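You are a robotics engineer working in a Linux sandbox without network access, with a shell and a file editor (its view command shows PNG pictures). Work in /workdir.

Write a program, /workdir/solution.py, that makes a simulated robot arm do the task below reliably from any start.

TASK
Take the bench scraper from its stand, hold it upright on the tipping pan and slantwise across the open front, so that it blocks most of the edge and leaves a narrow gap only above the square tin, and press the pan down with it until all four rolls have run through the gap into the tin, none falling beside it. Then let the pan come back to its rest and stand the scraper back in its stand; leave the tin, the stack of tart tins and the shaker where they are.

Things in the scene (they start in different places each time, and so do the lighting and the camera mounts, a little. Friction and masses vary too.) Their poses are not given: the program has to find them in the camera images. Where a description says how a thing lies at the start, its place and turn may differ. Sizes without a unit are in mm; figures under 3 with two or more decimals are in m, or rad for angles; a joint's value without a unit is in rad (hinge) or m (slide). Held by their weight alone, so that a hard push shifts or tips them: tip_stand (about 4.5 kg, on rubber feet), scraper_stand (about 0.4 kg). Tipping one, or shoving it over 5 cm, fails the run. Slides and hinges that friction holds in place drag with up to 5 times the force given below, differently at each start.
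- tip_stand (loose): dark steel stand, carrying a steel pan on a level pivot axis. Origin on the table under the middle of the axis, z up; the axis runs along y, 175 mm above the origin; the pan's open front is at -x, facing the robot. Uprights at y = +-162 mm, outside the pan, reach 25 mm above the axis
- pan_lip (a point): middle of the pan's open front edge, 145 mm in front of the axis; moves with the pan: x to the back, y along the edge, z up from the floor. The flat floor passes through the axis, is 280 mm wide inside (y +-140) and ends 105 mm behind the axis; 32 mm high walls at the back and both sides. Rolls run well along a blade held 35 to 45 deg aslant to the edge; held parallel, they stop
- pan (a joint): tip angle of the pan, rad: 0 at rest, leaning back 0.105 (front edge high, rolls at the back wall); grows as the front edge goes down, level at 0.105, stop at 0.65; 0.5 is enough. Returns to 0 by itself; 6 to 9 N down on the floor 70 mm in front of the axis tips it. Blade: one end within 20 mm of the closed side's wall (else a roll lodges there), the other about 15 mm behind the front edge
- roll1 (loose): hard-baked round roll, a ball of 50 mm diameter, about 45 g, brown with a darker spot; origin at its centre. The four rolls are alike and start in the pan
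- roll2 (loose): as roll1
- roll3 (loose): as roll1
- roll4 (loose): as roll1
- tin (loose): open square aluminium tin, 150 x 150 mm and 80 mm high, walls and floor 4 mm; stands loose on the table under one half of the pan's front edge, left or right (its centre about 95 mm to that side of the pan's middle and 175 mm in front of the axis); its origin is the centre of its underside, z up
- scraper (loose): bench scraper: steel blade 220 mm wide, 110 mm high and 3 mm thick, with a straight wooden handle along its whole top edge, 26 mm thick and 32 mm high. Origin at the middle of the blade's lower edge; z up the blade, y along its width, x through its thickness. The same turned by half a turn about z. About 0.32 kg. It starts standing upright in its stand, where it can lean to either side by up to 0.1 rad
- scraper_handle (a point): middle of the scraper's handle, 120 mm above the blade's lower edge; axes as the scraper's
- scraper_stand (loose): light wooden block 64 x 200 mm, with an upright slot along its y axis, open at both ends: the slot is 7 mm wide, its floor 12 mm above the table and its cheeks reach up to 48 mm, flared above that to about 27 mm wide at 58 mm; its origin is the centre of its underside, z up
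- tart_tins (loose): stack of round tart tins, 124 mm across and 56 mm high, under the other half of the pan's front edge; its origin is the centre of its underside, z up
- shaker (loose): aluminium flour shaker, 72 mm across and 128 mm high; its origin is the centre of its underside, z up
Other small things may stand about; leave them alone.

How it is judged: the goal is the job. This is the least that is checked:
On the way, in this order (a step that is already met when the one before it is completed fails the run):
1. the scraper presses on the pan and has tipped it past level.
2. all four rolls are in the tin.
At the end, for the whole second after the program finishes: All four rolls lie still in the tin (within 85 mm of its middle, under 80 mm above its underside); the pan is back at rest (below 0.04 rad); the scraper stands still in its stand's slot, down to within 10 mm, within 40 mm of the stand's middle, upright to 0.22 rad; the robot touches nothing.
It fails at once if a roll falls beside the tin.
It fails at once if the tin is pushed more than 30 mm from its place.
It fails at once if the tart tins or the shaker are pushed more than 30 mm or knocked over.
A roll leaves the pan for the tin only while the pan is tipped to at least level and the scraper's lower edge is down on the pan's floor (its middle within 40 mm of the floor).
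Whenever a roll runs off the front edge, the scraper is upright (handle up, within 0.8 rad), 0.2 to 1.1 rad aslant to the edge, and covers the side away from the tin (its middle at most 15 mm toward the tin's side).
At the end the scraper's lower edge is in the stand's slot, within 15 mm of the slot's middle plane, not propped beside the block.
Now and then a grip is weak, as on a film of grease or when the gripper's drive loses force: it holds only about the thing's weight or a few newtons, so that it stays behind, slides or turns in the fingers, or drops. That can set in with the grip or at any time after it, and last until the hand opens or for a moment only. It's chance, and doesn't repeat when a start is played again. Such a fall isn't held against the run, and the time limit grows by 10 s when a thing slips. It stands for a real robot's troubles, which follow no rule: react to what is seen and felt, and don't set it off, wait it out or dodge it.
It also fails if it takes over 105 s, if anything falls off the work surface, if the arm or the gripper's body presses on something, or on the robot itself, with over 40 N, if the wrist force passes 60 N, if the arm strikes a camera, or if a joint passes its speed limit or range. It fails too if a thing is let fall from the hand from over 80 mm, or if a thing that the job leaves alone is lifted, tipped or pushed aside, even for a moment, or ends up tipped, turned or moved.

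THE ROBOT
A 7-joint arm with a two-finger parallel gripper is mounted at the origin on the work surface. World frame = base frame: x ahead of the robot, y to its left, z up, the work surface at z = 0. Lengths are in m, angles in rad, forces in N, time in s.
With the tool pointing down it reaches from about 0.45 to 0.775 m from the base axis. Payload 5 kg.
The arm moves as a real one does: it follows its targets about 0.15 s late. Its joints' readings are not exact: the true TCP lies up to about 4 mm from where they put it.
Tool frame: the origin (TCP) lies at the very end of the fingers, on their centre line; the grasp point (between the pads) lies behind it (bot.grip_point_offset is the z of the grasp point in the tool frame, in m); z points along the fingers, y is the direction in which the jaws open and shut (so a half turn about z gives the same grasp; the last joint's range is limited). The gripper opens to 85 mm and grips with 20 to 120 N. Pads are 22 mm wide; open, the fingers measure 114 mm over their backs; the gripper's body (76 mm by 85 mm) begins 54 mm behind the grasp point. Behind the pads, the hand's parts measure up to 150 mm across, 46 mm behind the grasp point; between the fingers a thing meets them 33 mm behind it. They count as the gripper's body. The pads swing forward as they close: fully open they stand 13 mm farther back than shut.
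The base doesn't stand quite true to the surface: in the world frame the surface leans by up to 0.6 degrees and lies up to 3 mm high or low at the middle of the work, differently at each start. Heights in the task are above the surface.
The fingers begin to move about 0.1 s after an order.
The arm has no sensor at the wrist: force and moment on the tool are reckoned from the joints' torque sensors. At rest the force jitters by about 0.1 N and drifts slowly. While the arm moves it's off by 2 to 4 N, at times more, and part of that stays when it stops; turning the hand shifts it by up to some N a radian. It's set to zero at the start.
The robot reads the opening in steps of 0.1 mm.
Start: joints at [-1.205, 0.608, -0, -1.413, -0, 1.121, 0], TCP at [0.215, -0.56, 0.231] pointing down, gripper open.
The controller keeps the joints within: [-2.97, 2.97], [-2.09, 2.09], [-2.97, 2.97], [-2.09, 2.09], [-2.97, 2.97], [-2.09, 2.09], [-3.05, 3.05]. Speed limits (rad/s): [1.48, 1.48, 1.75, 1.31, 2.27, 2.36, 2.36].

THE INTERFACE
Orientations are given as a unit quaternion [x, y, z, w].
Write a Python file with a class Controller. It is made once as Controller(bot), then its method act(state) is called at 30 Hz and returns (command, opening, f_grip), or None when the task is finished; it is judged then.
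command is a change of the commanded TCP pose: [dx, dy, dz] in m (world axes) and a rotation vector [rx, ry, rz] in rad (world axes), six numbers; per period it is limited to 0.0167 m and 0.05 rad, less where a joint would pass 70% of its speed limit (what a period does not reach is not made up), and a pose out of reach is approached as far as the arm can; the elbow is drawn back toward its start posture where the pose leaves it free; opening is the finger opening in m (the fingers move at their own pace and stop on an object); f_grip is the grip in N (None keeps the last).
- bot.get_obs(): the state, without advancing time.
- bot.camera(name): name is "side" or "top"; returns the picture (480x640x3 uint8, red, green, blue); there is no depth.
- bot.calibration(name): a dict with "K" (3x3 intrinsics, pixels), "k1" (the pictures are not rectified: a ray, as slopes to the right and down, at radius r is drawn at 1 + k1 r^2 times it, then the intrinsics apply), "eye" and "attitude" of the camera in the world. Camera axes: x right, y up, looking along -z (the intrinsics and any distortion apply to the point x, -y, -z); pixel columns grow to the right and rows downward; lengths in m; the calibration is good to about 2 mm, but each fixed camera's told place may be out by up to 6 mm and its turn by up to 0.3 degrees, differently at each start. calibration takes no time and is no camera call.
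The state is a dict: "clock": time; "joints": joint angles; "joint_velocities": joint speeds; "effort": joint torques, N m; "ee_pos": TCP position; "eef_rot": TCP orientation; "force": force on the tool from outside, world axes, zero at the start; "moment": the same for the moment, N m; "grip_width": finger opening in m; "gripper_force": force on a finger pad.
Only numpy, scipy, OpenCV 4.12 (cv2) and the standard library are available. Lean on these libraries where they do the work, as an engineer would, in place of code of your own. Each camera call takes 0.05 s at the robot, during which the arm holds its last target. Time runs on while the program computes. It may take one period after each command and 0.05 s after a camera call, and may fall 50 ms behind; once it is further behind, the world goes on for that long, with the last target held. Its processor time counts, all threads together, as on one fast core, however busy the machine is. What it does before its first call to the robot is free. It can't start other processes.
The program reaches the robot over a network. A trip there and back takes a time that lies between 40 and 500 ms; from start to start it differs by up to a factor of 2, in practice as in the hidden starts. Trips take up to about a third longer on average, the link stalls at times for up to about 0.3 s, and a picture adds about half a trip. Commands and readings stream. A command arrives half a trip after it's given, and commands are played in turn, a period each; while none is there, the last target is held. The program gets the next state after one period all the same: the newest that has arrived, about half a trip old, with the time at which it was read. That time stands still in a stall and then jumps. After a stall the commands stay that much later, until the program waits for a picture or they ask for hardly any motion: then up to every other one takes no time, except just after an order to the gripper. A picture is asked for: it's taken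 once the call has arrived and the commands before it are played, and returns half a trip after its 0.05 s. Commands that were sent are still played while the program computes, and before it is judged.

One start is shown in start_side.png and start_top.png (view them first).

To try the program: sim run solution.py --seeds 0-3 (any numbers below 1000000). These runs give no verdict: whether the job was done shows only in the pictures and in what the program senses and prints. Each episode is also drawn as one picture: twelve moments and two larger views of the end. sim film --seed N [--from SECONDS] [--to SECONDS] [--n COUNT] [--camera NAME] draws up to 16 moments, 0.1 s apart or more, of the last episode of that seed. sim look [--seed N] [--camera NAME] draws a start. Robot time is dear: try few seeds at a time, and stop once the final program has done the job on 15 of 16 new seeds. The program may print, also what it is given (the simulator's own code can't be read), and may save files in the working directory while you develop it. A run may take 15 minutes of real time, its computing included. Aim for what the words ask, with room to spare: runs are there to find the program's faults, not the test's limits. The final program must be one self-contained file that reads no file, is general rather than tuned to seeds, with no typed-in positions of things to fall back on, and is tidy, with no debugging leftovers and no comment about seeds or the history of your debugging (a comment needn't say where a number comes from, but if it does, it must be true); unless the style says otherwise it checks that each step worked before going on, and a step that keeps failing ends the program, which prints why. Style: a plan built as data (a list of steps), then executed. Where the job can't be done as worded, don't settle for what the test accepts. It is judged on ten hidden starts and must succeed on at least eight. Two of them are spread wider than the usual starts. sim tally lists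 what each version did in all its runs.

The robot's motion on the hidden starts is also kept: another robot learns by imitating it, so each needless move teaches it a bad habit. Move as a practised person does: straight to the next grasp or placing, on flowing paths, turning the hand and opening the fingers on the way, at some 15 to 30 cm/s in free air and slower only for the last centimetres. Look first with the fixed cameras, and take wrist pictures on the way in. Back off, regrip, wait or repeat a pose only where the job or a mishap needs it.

View /workdir/start_side.png

View /workdir/start_top.png

```bash
cd /workdir; ls -la; sim --help; sim run --help; sim look --help; sim film --help; nproc; python3 -V
```

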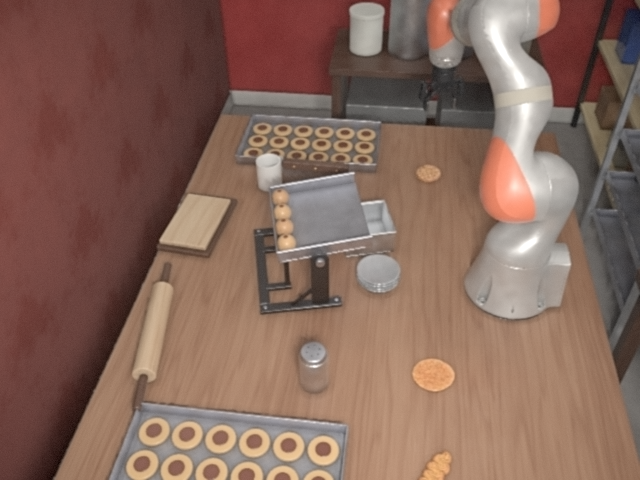

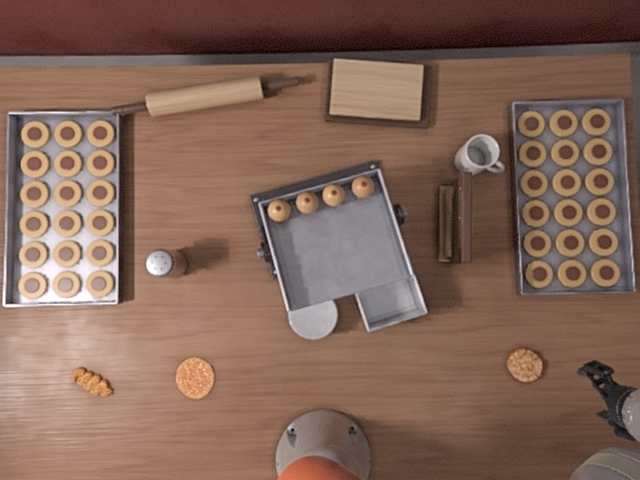

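```text
total 832
drwxr-xr-x  3 agent agent   4096 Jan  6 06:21 .
drwxr-xr-x 23 root  root    4096 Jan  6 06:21 ..
drwxr-xr-x  2 agent agent   4096 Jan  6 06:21 pics
-rw-r--r--  1 agent agent 391434 Jan  1  1970 start_side.png
-rw-r--r--  1 agent agent 443984 Jan  1  1970 start_top.png
usage: sim [-h] {run,look,film,tally} ...

positional arguments:
  {run,look,film,tally}

options:
  -h, --help            show this help message and exit
usage: sim run [-h] [--seeds SEEDS] [--film] program

positional arguments:
  program

options:
  -h, --help     show this help message and exit
  --seeds SEEDS
  --film
usage: sim look [-h] [--seed SEED] [--camera CAMERA]

options:
  -h, --help       show this help message and exit
  --seed SEED
  --camera CAMERA
usage: sim film [-h] [--seed SEED] [--from START] [--to STOP] [--n N]
                [--camera CAMERA]

options:
  -h, --help       show this help message and exit
  --seed SEED
  --from START
  --to STOP
  --n N
  --camera CAMERA
4
Python 3.13.15
```

```bash
cd /workdir; mkdir -p data; cat > grab.py <<'E'
import numpy as np, cv2, pickle, time, os, glob
class Controller:
    def __init__(s,bot):
        s.bot=bot
        o=bot.get_obs()
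        d={'obs':o,'gpo':bot.grip_point_offset}
        for n in('top','side'):
            d[n]=bot.camera(n); d['c'+n]=bot.calibration(n)
        d['obs2']=bot.get_obs()
        k=len(glob.glob('/workdir/data/s*.pkl'))
        pickle.dump(d,open('/workdir/data/s%02d.pkl'%k,'wb'))
        print(k,d['ctop'],d['cside'],o,d['gpo'],d['obs2']['clock'],[a for a in dir(bot) if a[0]!='_'])
    def act(s,st): return None
E
time sim run grab.py --seeds 0-1; ls data pics; sim look --seed 2; sim tally
```

```text
seed 0: ran (2.11 s)
  peaks (forces smoothed over 0.04 s; joint_speed as a share of its limit): {'wrist_N': 0.03, 'joint_speed': 0.0}
  printed:
    1 {'K': array([[482.51667389,   0.        , 317.80802994],
           [  0.        , 482.51667389, 242.73681281],
           [  0.        ,   0.        ,   1.        ]]), 'k1': 0.045380633655326526, 'eye': array([ 0.45373843, -0.00987501,  1.27100503]), 'attitude': array([-0.03253441,  0.03030853,  0.70905249, -0.70375242])} {'K': array([[646.76476429,   0.        , 316.75156346],
           [  0.        , 646.76476429, 238.38439852],
           [  0.        ,   0.        ,   1.        ]]), 'k1': 0.0024320074916745114, 'eye': array([0.36094519, 1.31130745, 1.36493118]), 'attitude': array([-0.02499855,  0.39892366,  0.91350094, -0.07583548])} {'clock': 0.0, 'joints': array([-1.20500317e+00,  6.07798304e-01,  6.16932650e-06, -1.41319837e+00,
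           -4.72565884e-08,  1.12059253e+00,  6.14920828e-06]), 'joint_velocities': array([-1.71741696e-03, -2.84213520e-04, -1.03132371e-03, -4.78939200e-05,
            6.50755579e-04,  2.05618431e-03,  3.68195571e-04]), 'effort': array([-1.05169811e-01, -5.79625086e+01, -4.80244959e-01,  2.39369767e+01,
           -6.45635116e-01,  6.35008620e-04,  1.12107806e-02]), 'ee_pos': array([ 0.21461402, -0.56029439,  0.2313227 ]), 'eef_rot': array([ 8.23920232e-01, -5.66705789e-01,  2.40893560e-06, -4.55276103e-07]), 'force': array([0., 0., 0.]), 'moment': array([-0.00403979, -0.00261309, -0.00607649]), 'gripper_force': 0.0, 'grip_width': 0.085384} -0.0187 0.6917 ['IKError', 'calibration', 'camera', 'get_obs', 'grip_point_offset']
seed 1: ran (1.79 s)
  peaks (forces smoothed over 0.04 s; joint_speed as a share of its limit): {'wrist_N': 0.03, 'joint_speed': 0.0}
  printed:
    0 {'K': array([[482.51667389,   0.        , 317.80802994],
           [  0.        , 482.51667389, 242.73681281],
           [  0.        ,   0.        ,   1.        ]]), 'k1': 0.045380633655326526, 'eye': array([0.44581395, 0.00816093, 1.29084648]), 'attitude': array([-0.03158549,  0.03165501,  0.71359976, -0.69912496])} {'K': array([[646.76476429,   0.        , 316.75156346],
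           [  0.        , 646.76476429, 238.38439852],
           [  0.        ,   0.        ,   1.        ]]), 'k1': 0.0024320074916745114, 'eye': array([0.37127121, 1.33430334, 1.37107331]), 'attitude': array([-0.02908908,  0.3997791 ,  0.91437137, -0.05705703])} {'clock': 0.0, 'joints': array([-1.20499942e+00,  6.07802064e-01,  8.28652458e-07, -1.41320229e+00,
            9.92489105e-07,  1.12060288e+00, -1.73816733e-06]), 'joint_velocities': array([-0.00105688, -0.00033662,  0.00160909,  0.00080002,  0.00104446,
            0.00130761,  0.00080468]), 'effort': array([ 4.63949059e-01, -5.80494728e+01, -2.05371382e-01,  2.39086763e+01,
           -6.09475304e-01,  1.32333567e-02,  1.10338975e-02]), 'ee_pos': array([ 0.21461161, -0.56028949,  0.23131903]), 'eef_rot': array([ 8.23922157e-01, -5.66702990e-01, -5.61751407e-06, -4.69325740e-06]), 'force': array([0., 0., 0.]), 'moment': array([ 0.00599634, -0.01371934,  0.00405901]), 'gripper_force': 0.0, 'grip_width': 0.085384} -0.0187 0.425 ['IKError', 'calibration', 'camera', 'get_obs', 'grip_point_offset']
2 run
data:
s00.pkl
s01.pkl

pics:
picture: /workdir/pics/look_1.png
version 1, grab.py: 2 runs, on seeds 0-1; peak wrist force 0 N, highest fall 0 mm, largest shift of a thing to be left alone 0 mm
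The program as it stands hasn't run.

real	0m18.354s
user	0m0.080s
sys	0m0.031s
```

```bash
cd /workdir; rm data/*; cat > grab.py <<'E'
import numpy as np, cv2, pickle
class Controller:
    def __init__(s,bot):
        d={}
        for n in('top','side'):
            d[n]=bot.camera(n); d['c'+n]=bot.calibration(n)
        k='%d'%(d['ctop']['eye'][0]*1e7)
        pickle.dump(d,open('/workdir/data/t%s.pkl'%k,'wb'))
        print('ID',k)
    def act(s,st): return None
E
sim run grab.py --seeds 0-15 > log; python3 - <<'E'
import re,os,pickle,cv2,numpy as np
t=open('log').read()
for s,k in re.findall(r'seed (\d+):.*?ID (\d+)',t,re.S): os.rename(f'data/t{k}.pkl',f'data/s{s}.pkl')
D=[pickle.load(open(f'data/s{i}.pkl','rb')) for i in range(16)]
for c in('top','side'):
  for h in range(2):
    ims=[d[c][:,:,::-1] for d in D[h*8:h*8+8]]
    ims=[i[60:420,80:560] for i in ims]
    cv2.imwrite(f'{c}{h}.png',np.vstack([np.hstack(ims[:4]),np.hstack(ims[4:])]))
for d in D: print(d['ctop']['eye'],d['cside']['eye'])
E
ls pics
```

View /workdir/top0.png

View /workdir/top1.png

View /workdir/side0.png

View /workdir/side1.png

```text
[ 0.45373843 -0.00987501  1.27100503] [0.36094519 1.31130745 1.36493118]
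[0.44581395 0.00816093 1.29084648] [0.37127121 1.33430334 1.37107331]
[0.44411007 0.01493191 1.29628996] [0.35451714 1.32693613 1.40089864]
[0.44762831 0.00420416 1.29237631] [0.32679754 1.33883613 1.35500155]
[ 0.44527156 -0.00259227  1.29478844] [0.38335685 1.30772809 1.38643166]
[0.44713001 0.00770371 1.27906189] [0.3425024  1.31914385 1.38492622]
[ 0.48291699 -0.00948666  1.2850576 ] [0.37067182 1.31854649 1.37443537]
[ 0.42825426 -0.01174143  1.27361638] [0.33653403 1.30403322 1.38568003]
[0.47091781 0.016978   1.28648001] [0.37906163 1.32239697 1.39364675]
[0.45507984 0.01169829 1.29401558] [0.38306952 1.3403274  1.37322524]
[ 0.48172811 -0.00500809  1.3005526 ] [0.38506899 1.33390603 1.40023311]
[0.43793002 0.00388817 1.29689741] [0.36204155 1.32137288 1.38976871]
[0.44606751 0.02235829 1.2823277 ] [0.33470751 1.34297635 1.38174753]
[4.78603038e-01 1.03817291e-03 1.29630717e+00] [0.35664244 1.32050056 1.39096326]
[0.46122943 0.01215567 1.2864723 ] [0.34561744 1.32085789 1.36707278]
[0.44111775 0.00181215 1.29206942] [0.35300983 1.31983428 1.39234939]
look_1.png
```

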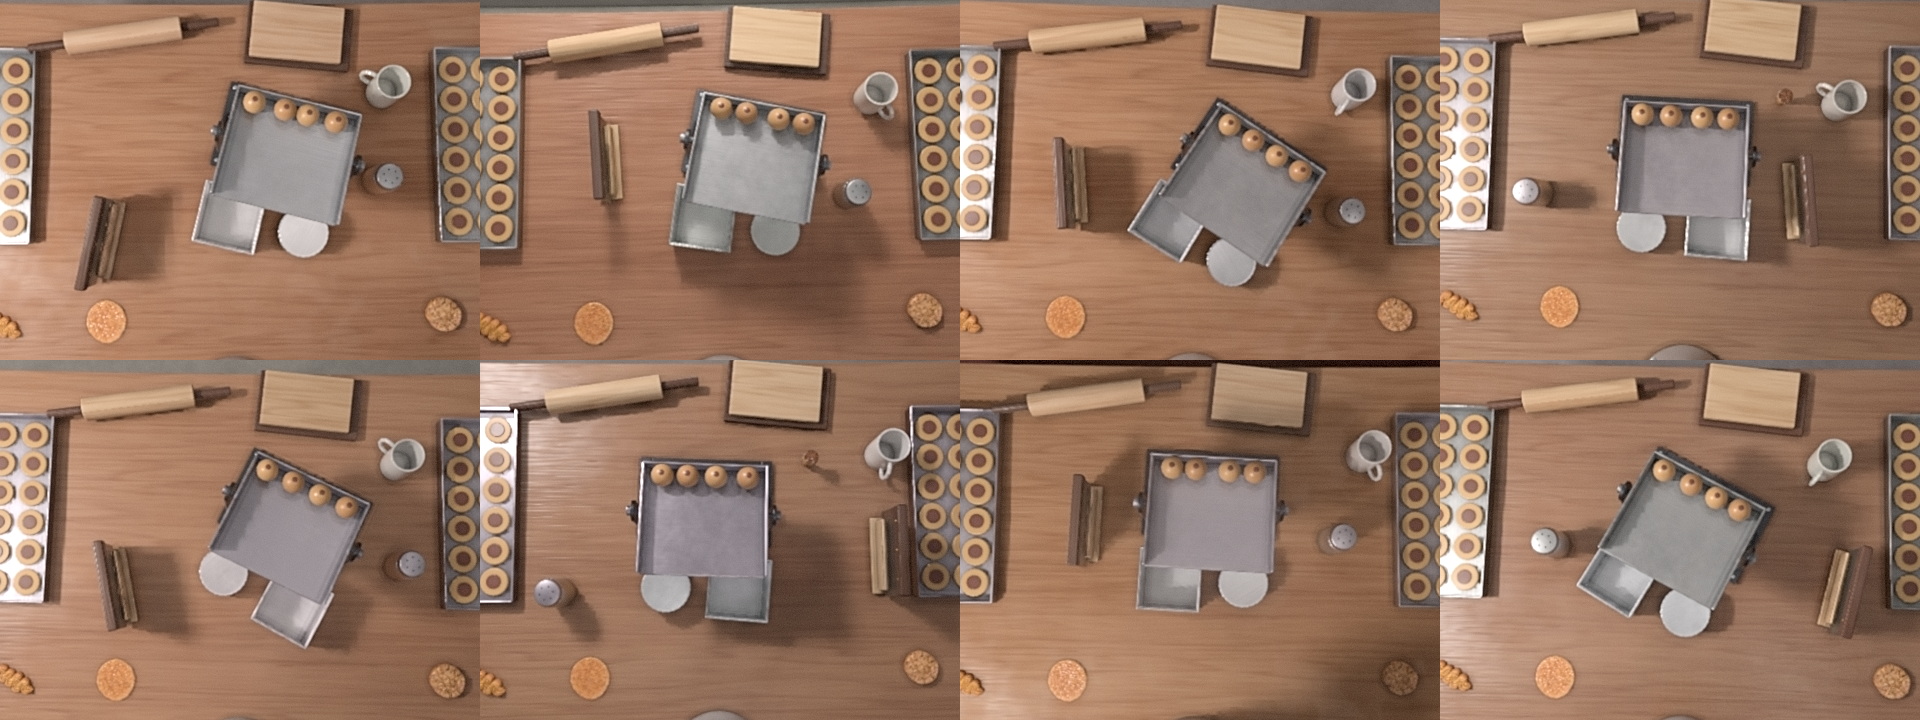

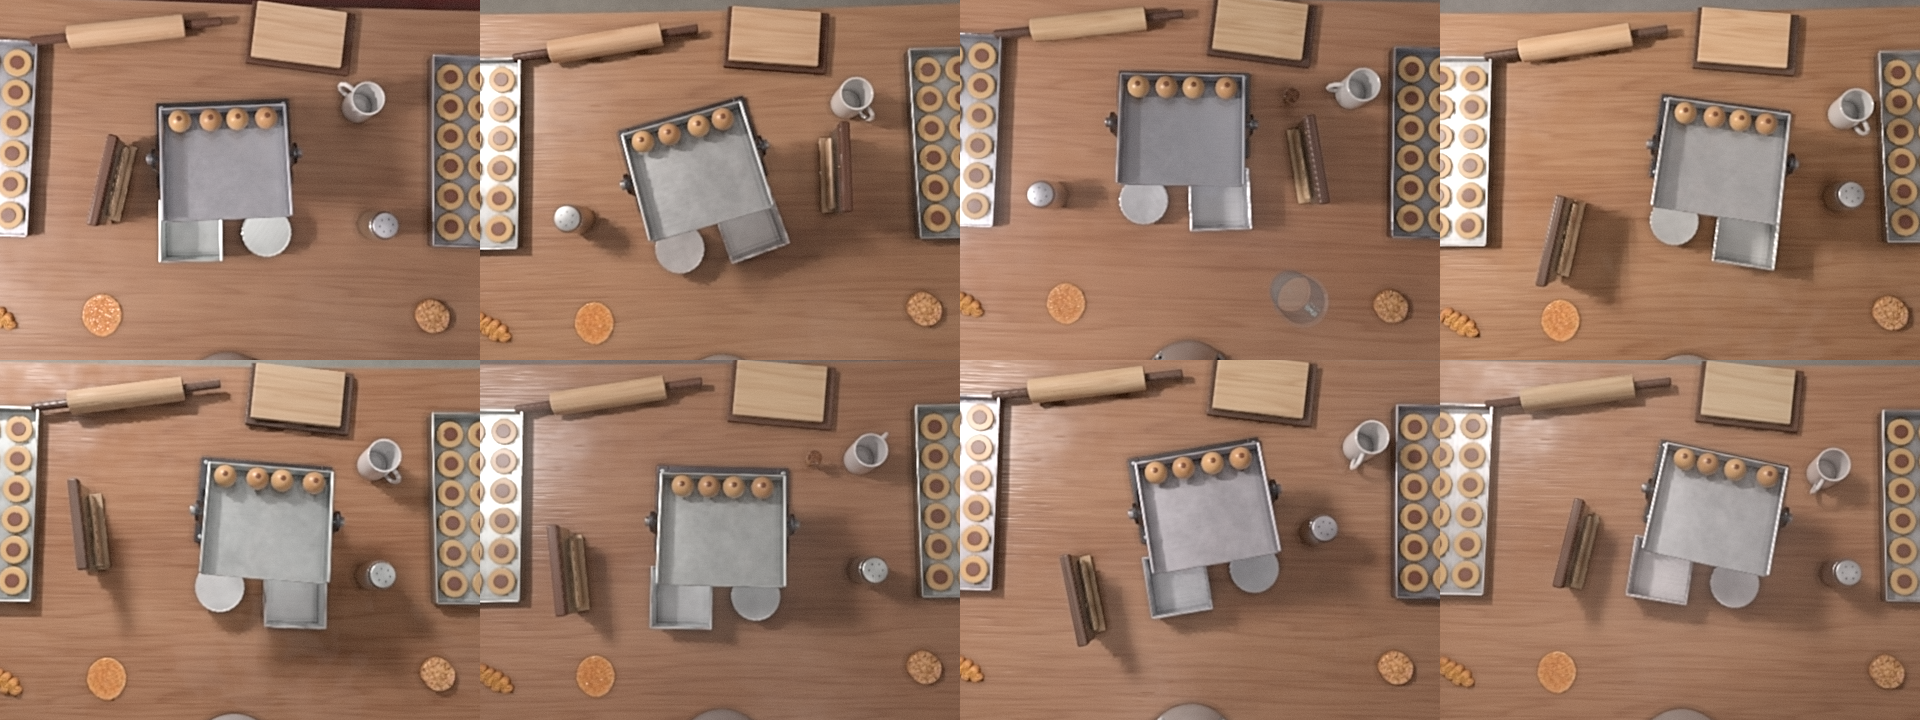

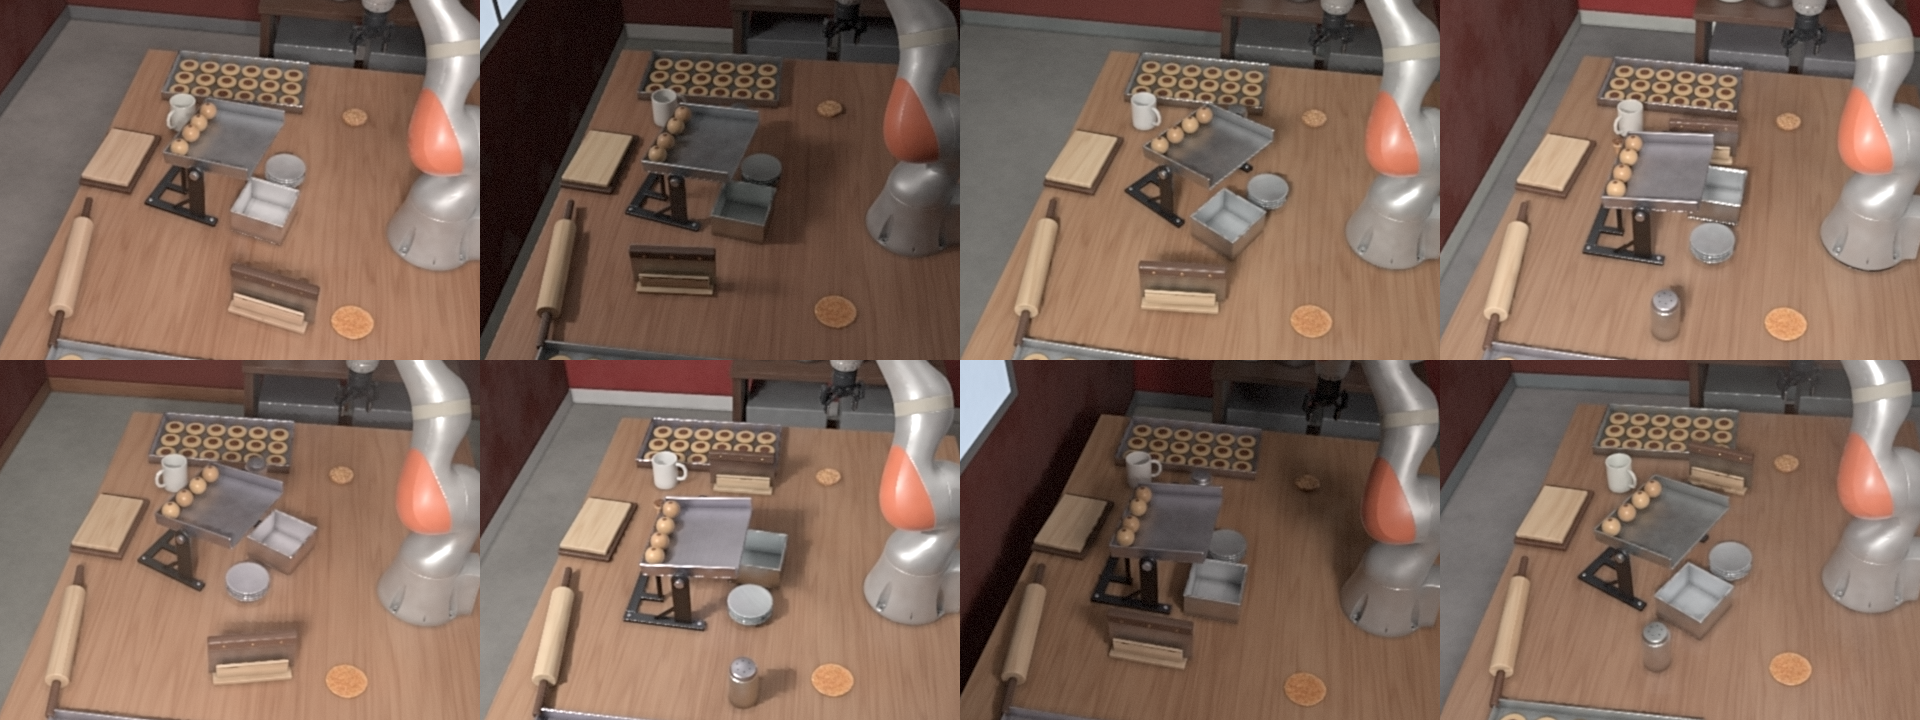

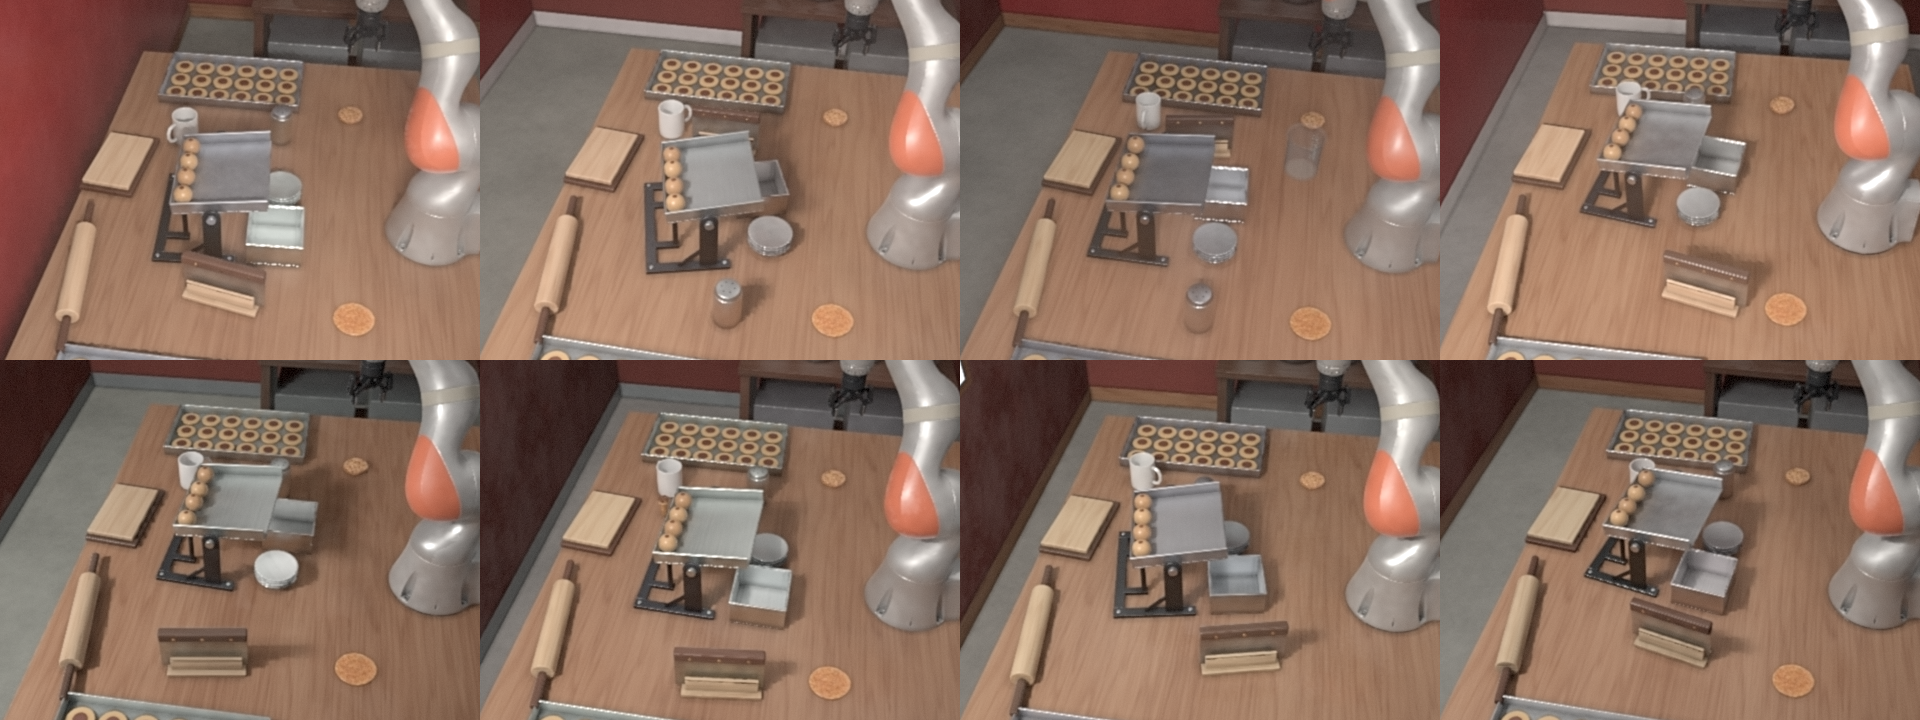

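```bash
cd /workdir; cat > zoom.py <<'E'
import pickle,cv2,numpy as np
L=lambda i:pickle.load(open(f'data/s{i}.pkl','rb'))
def cr(i,c,x,y,w,h,z): return cv2.resize(L(i)[c][y:y+h,x:x+w,::-1],None,fx=z,fy=z,interpolation=cv2.INTER_CUBIC)
cv2.imwrite('z1.png',np.vstack([np.hstack([cr(1,'top',170,130,300,200,3),cr(5,'top',210,140,320,200,3)[:,60:]]),np.hstack([cr(2,'side',240,150,300,240,3),cr(5,'side',210,130,300,240,3)])]))
ims=[]
for i,x,y in[(0,185,300),(1,205,215),(2,190,245),(3,440,260),(4,195,285),(5,490,250),(7,485,290),(13,170,270)]:
    ims.append(cr(i,'top',x-35,y-60,70,120,6))
cv2.imwrite('z2.png',np.vstack([np.hstack(ims[:4]),np.hstack(ims[4:])]))
E
python3 zoom.py
```

View /workdir/z1.png

View /workdir/z2.png

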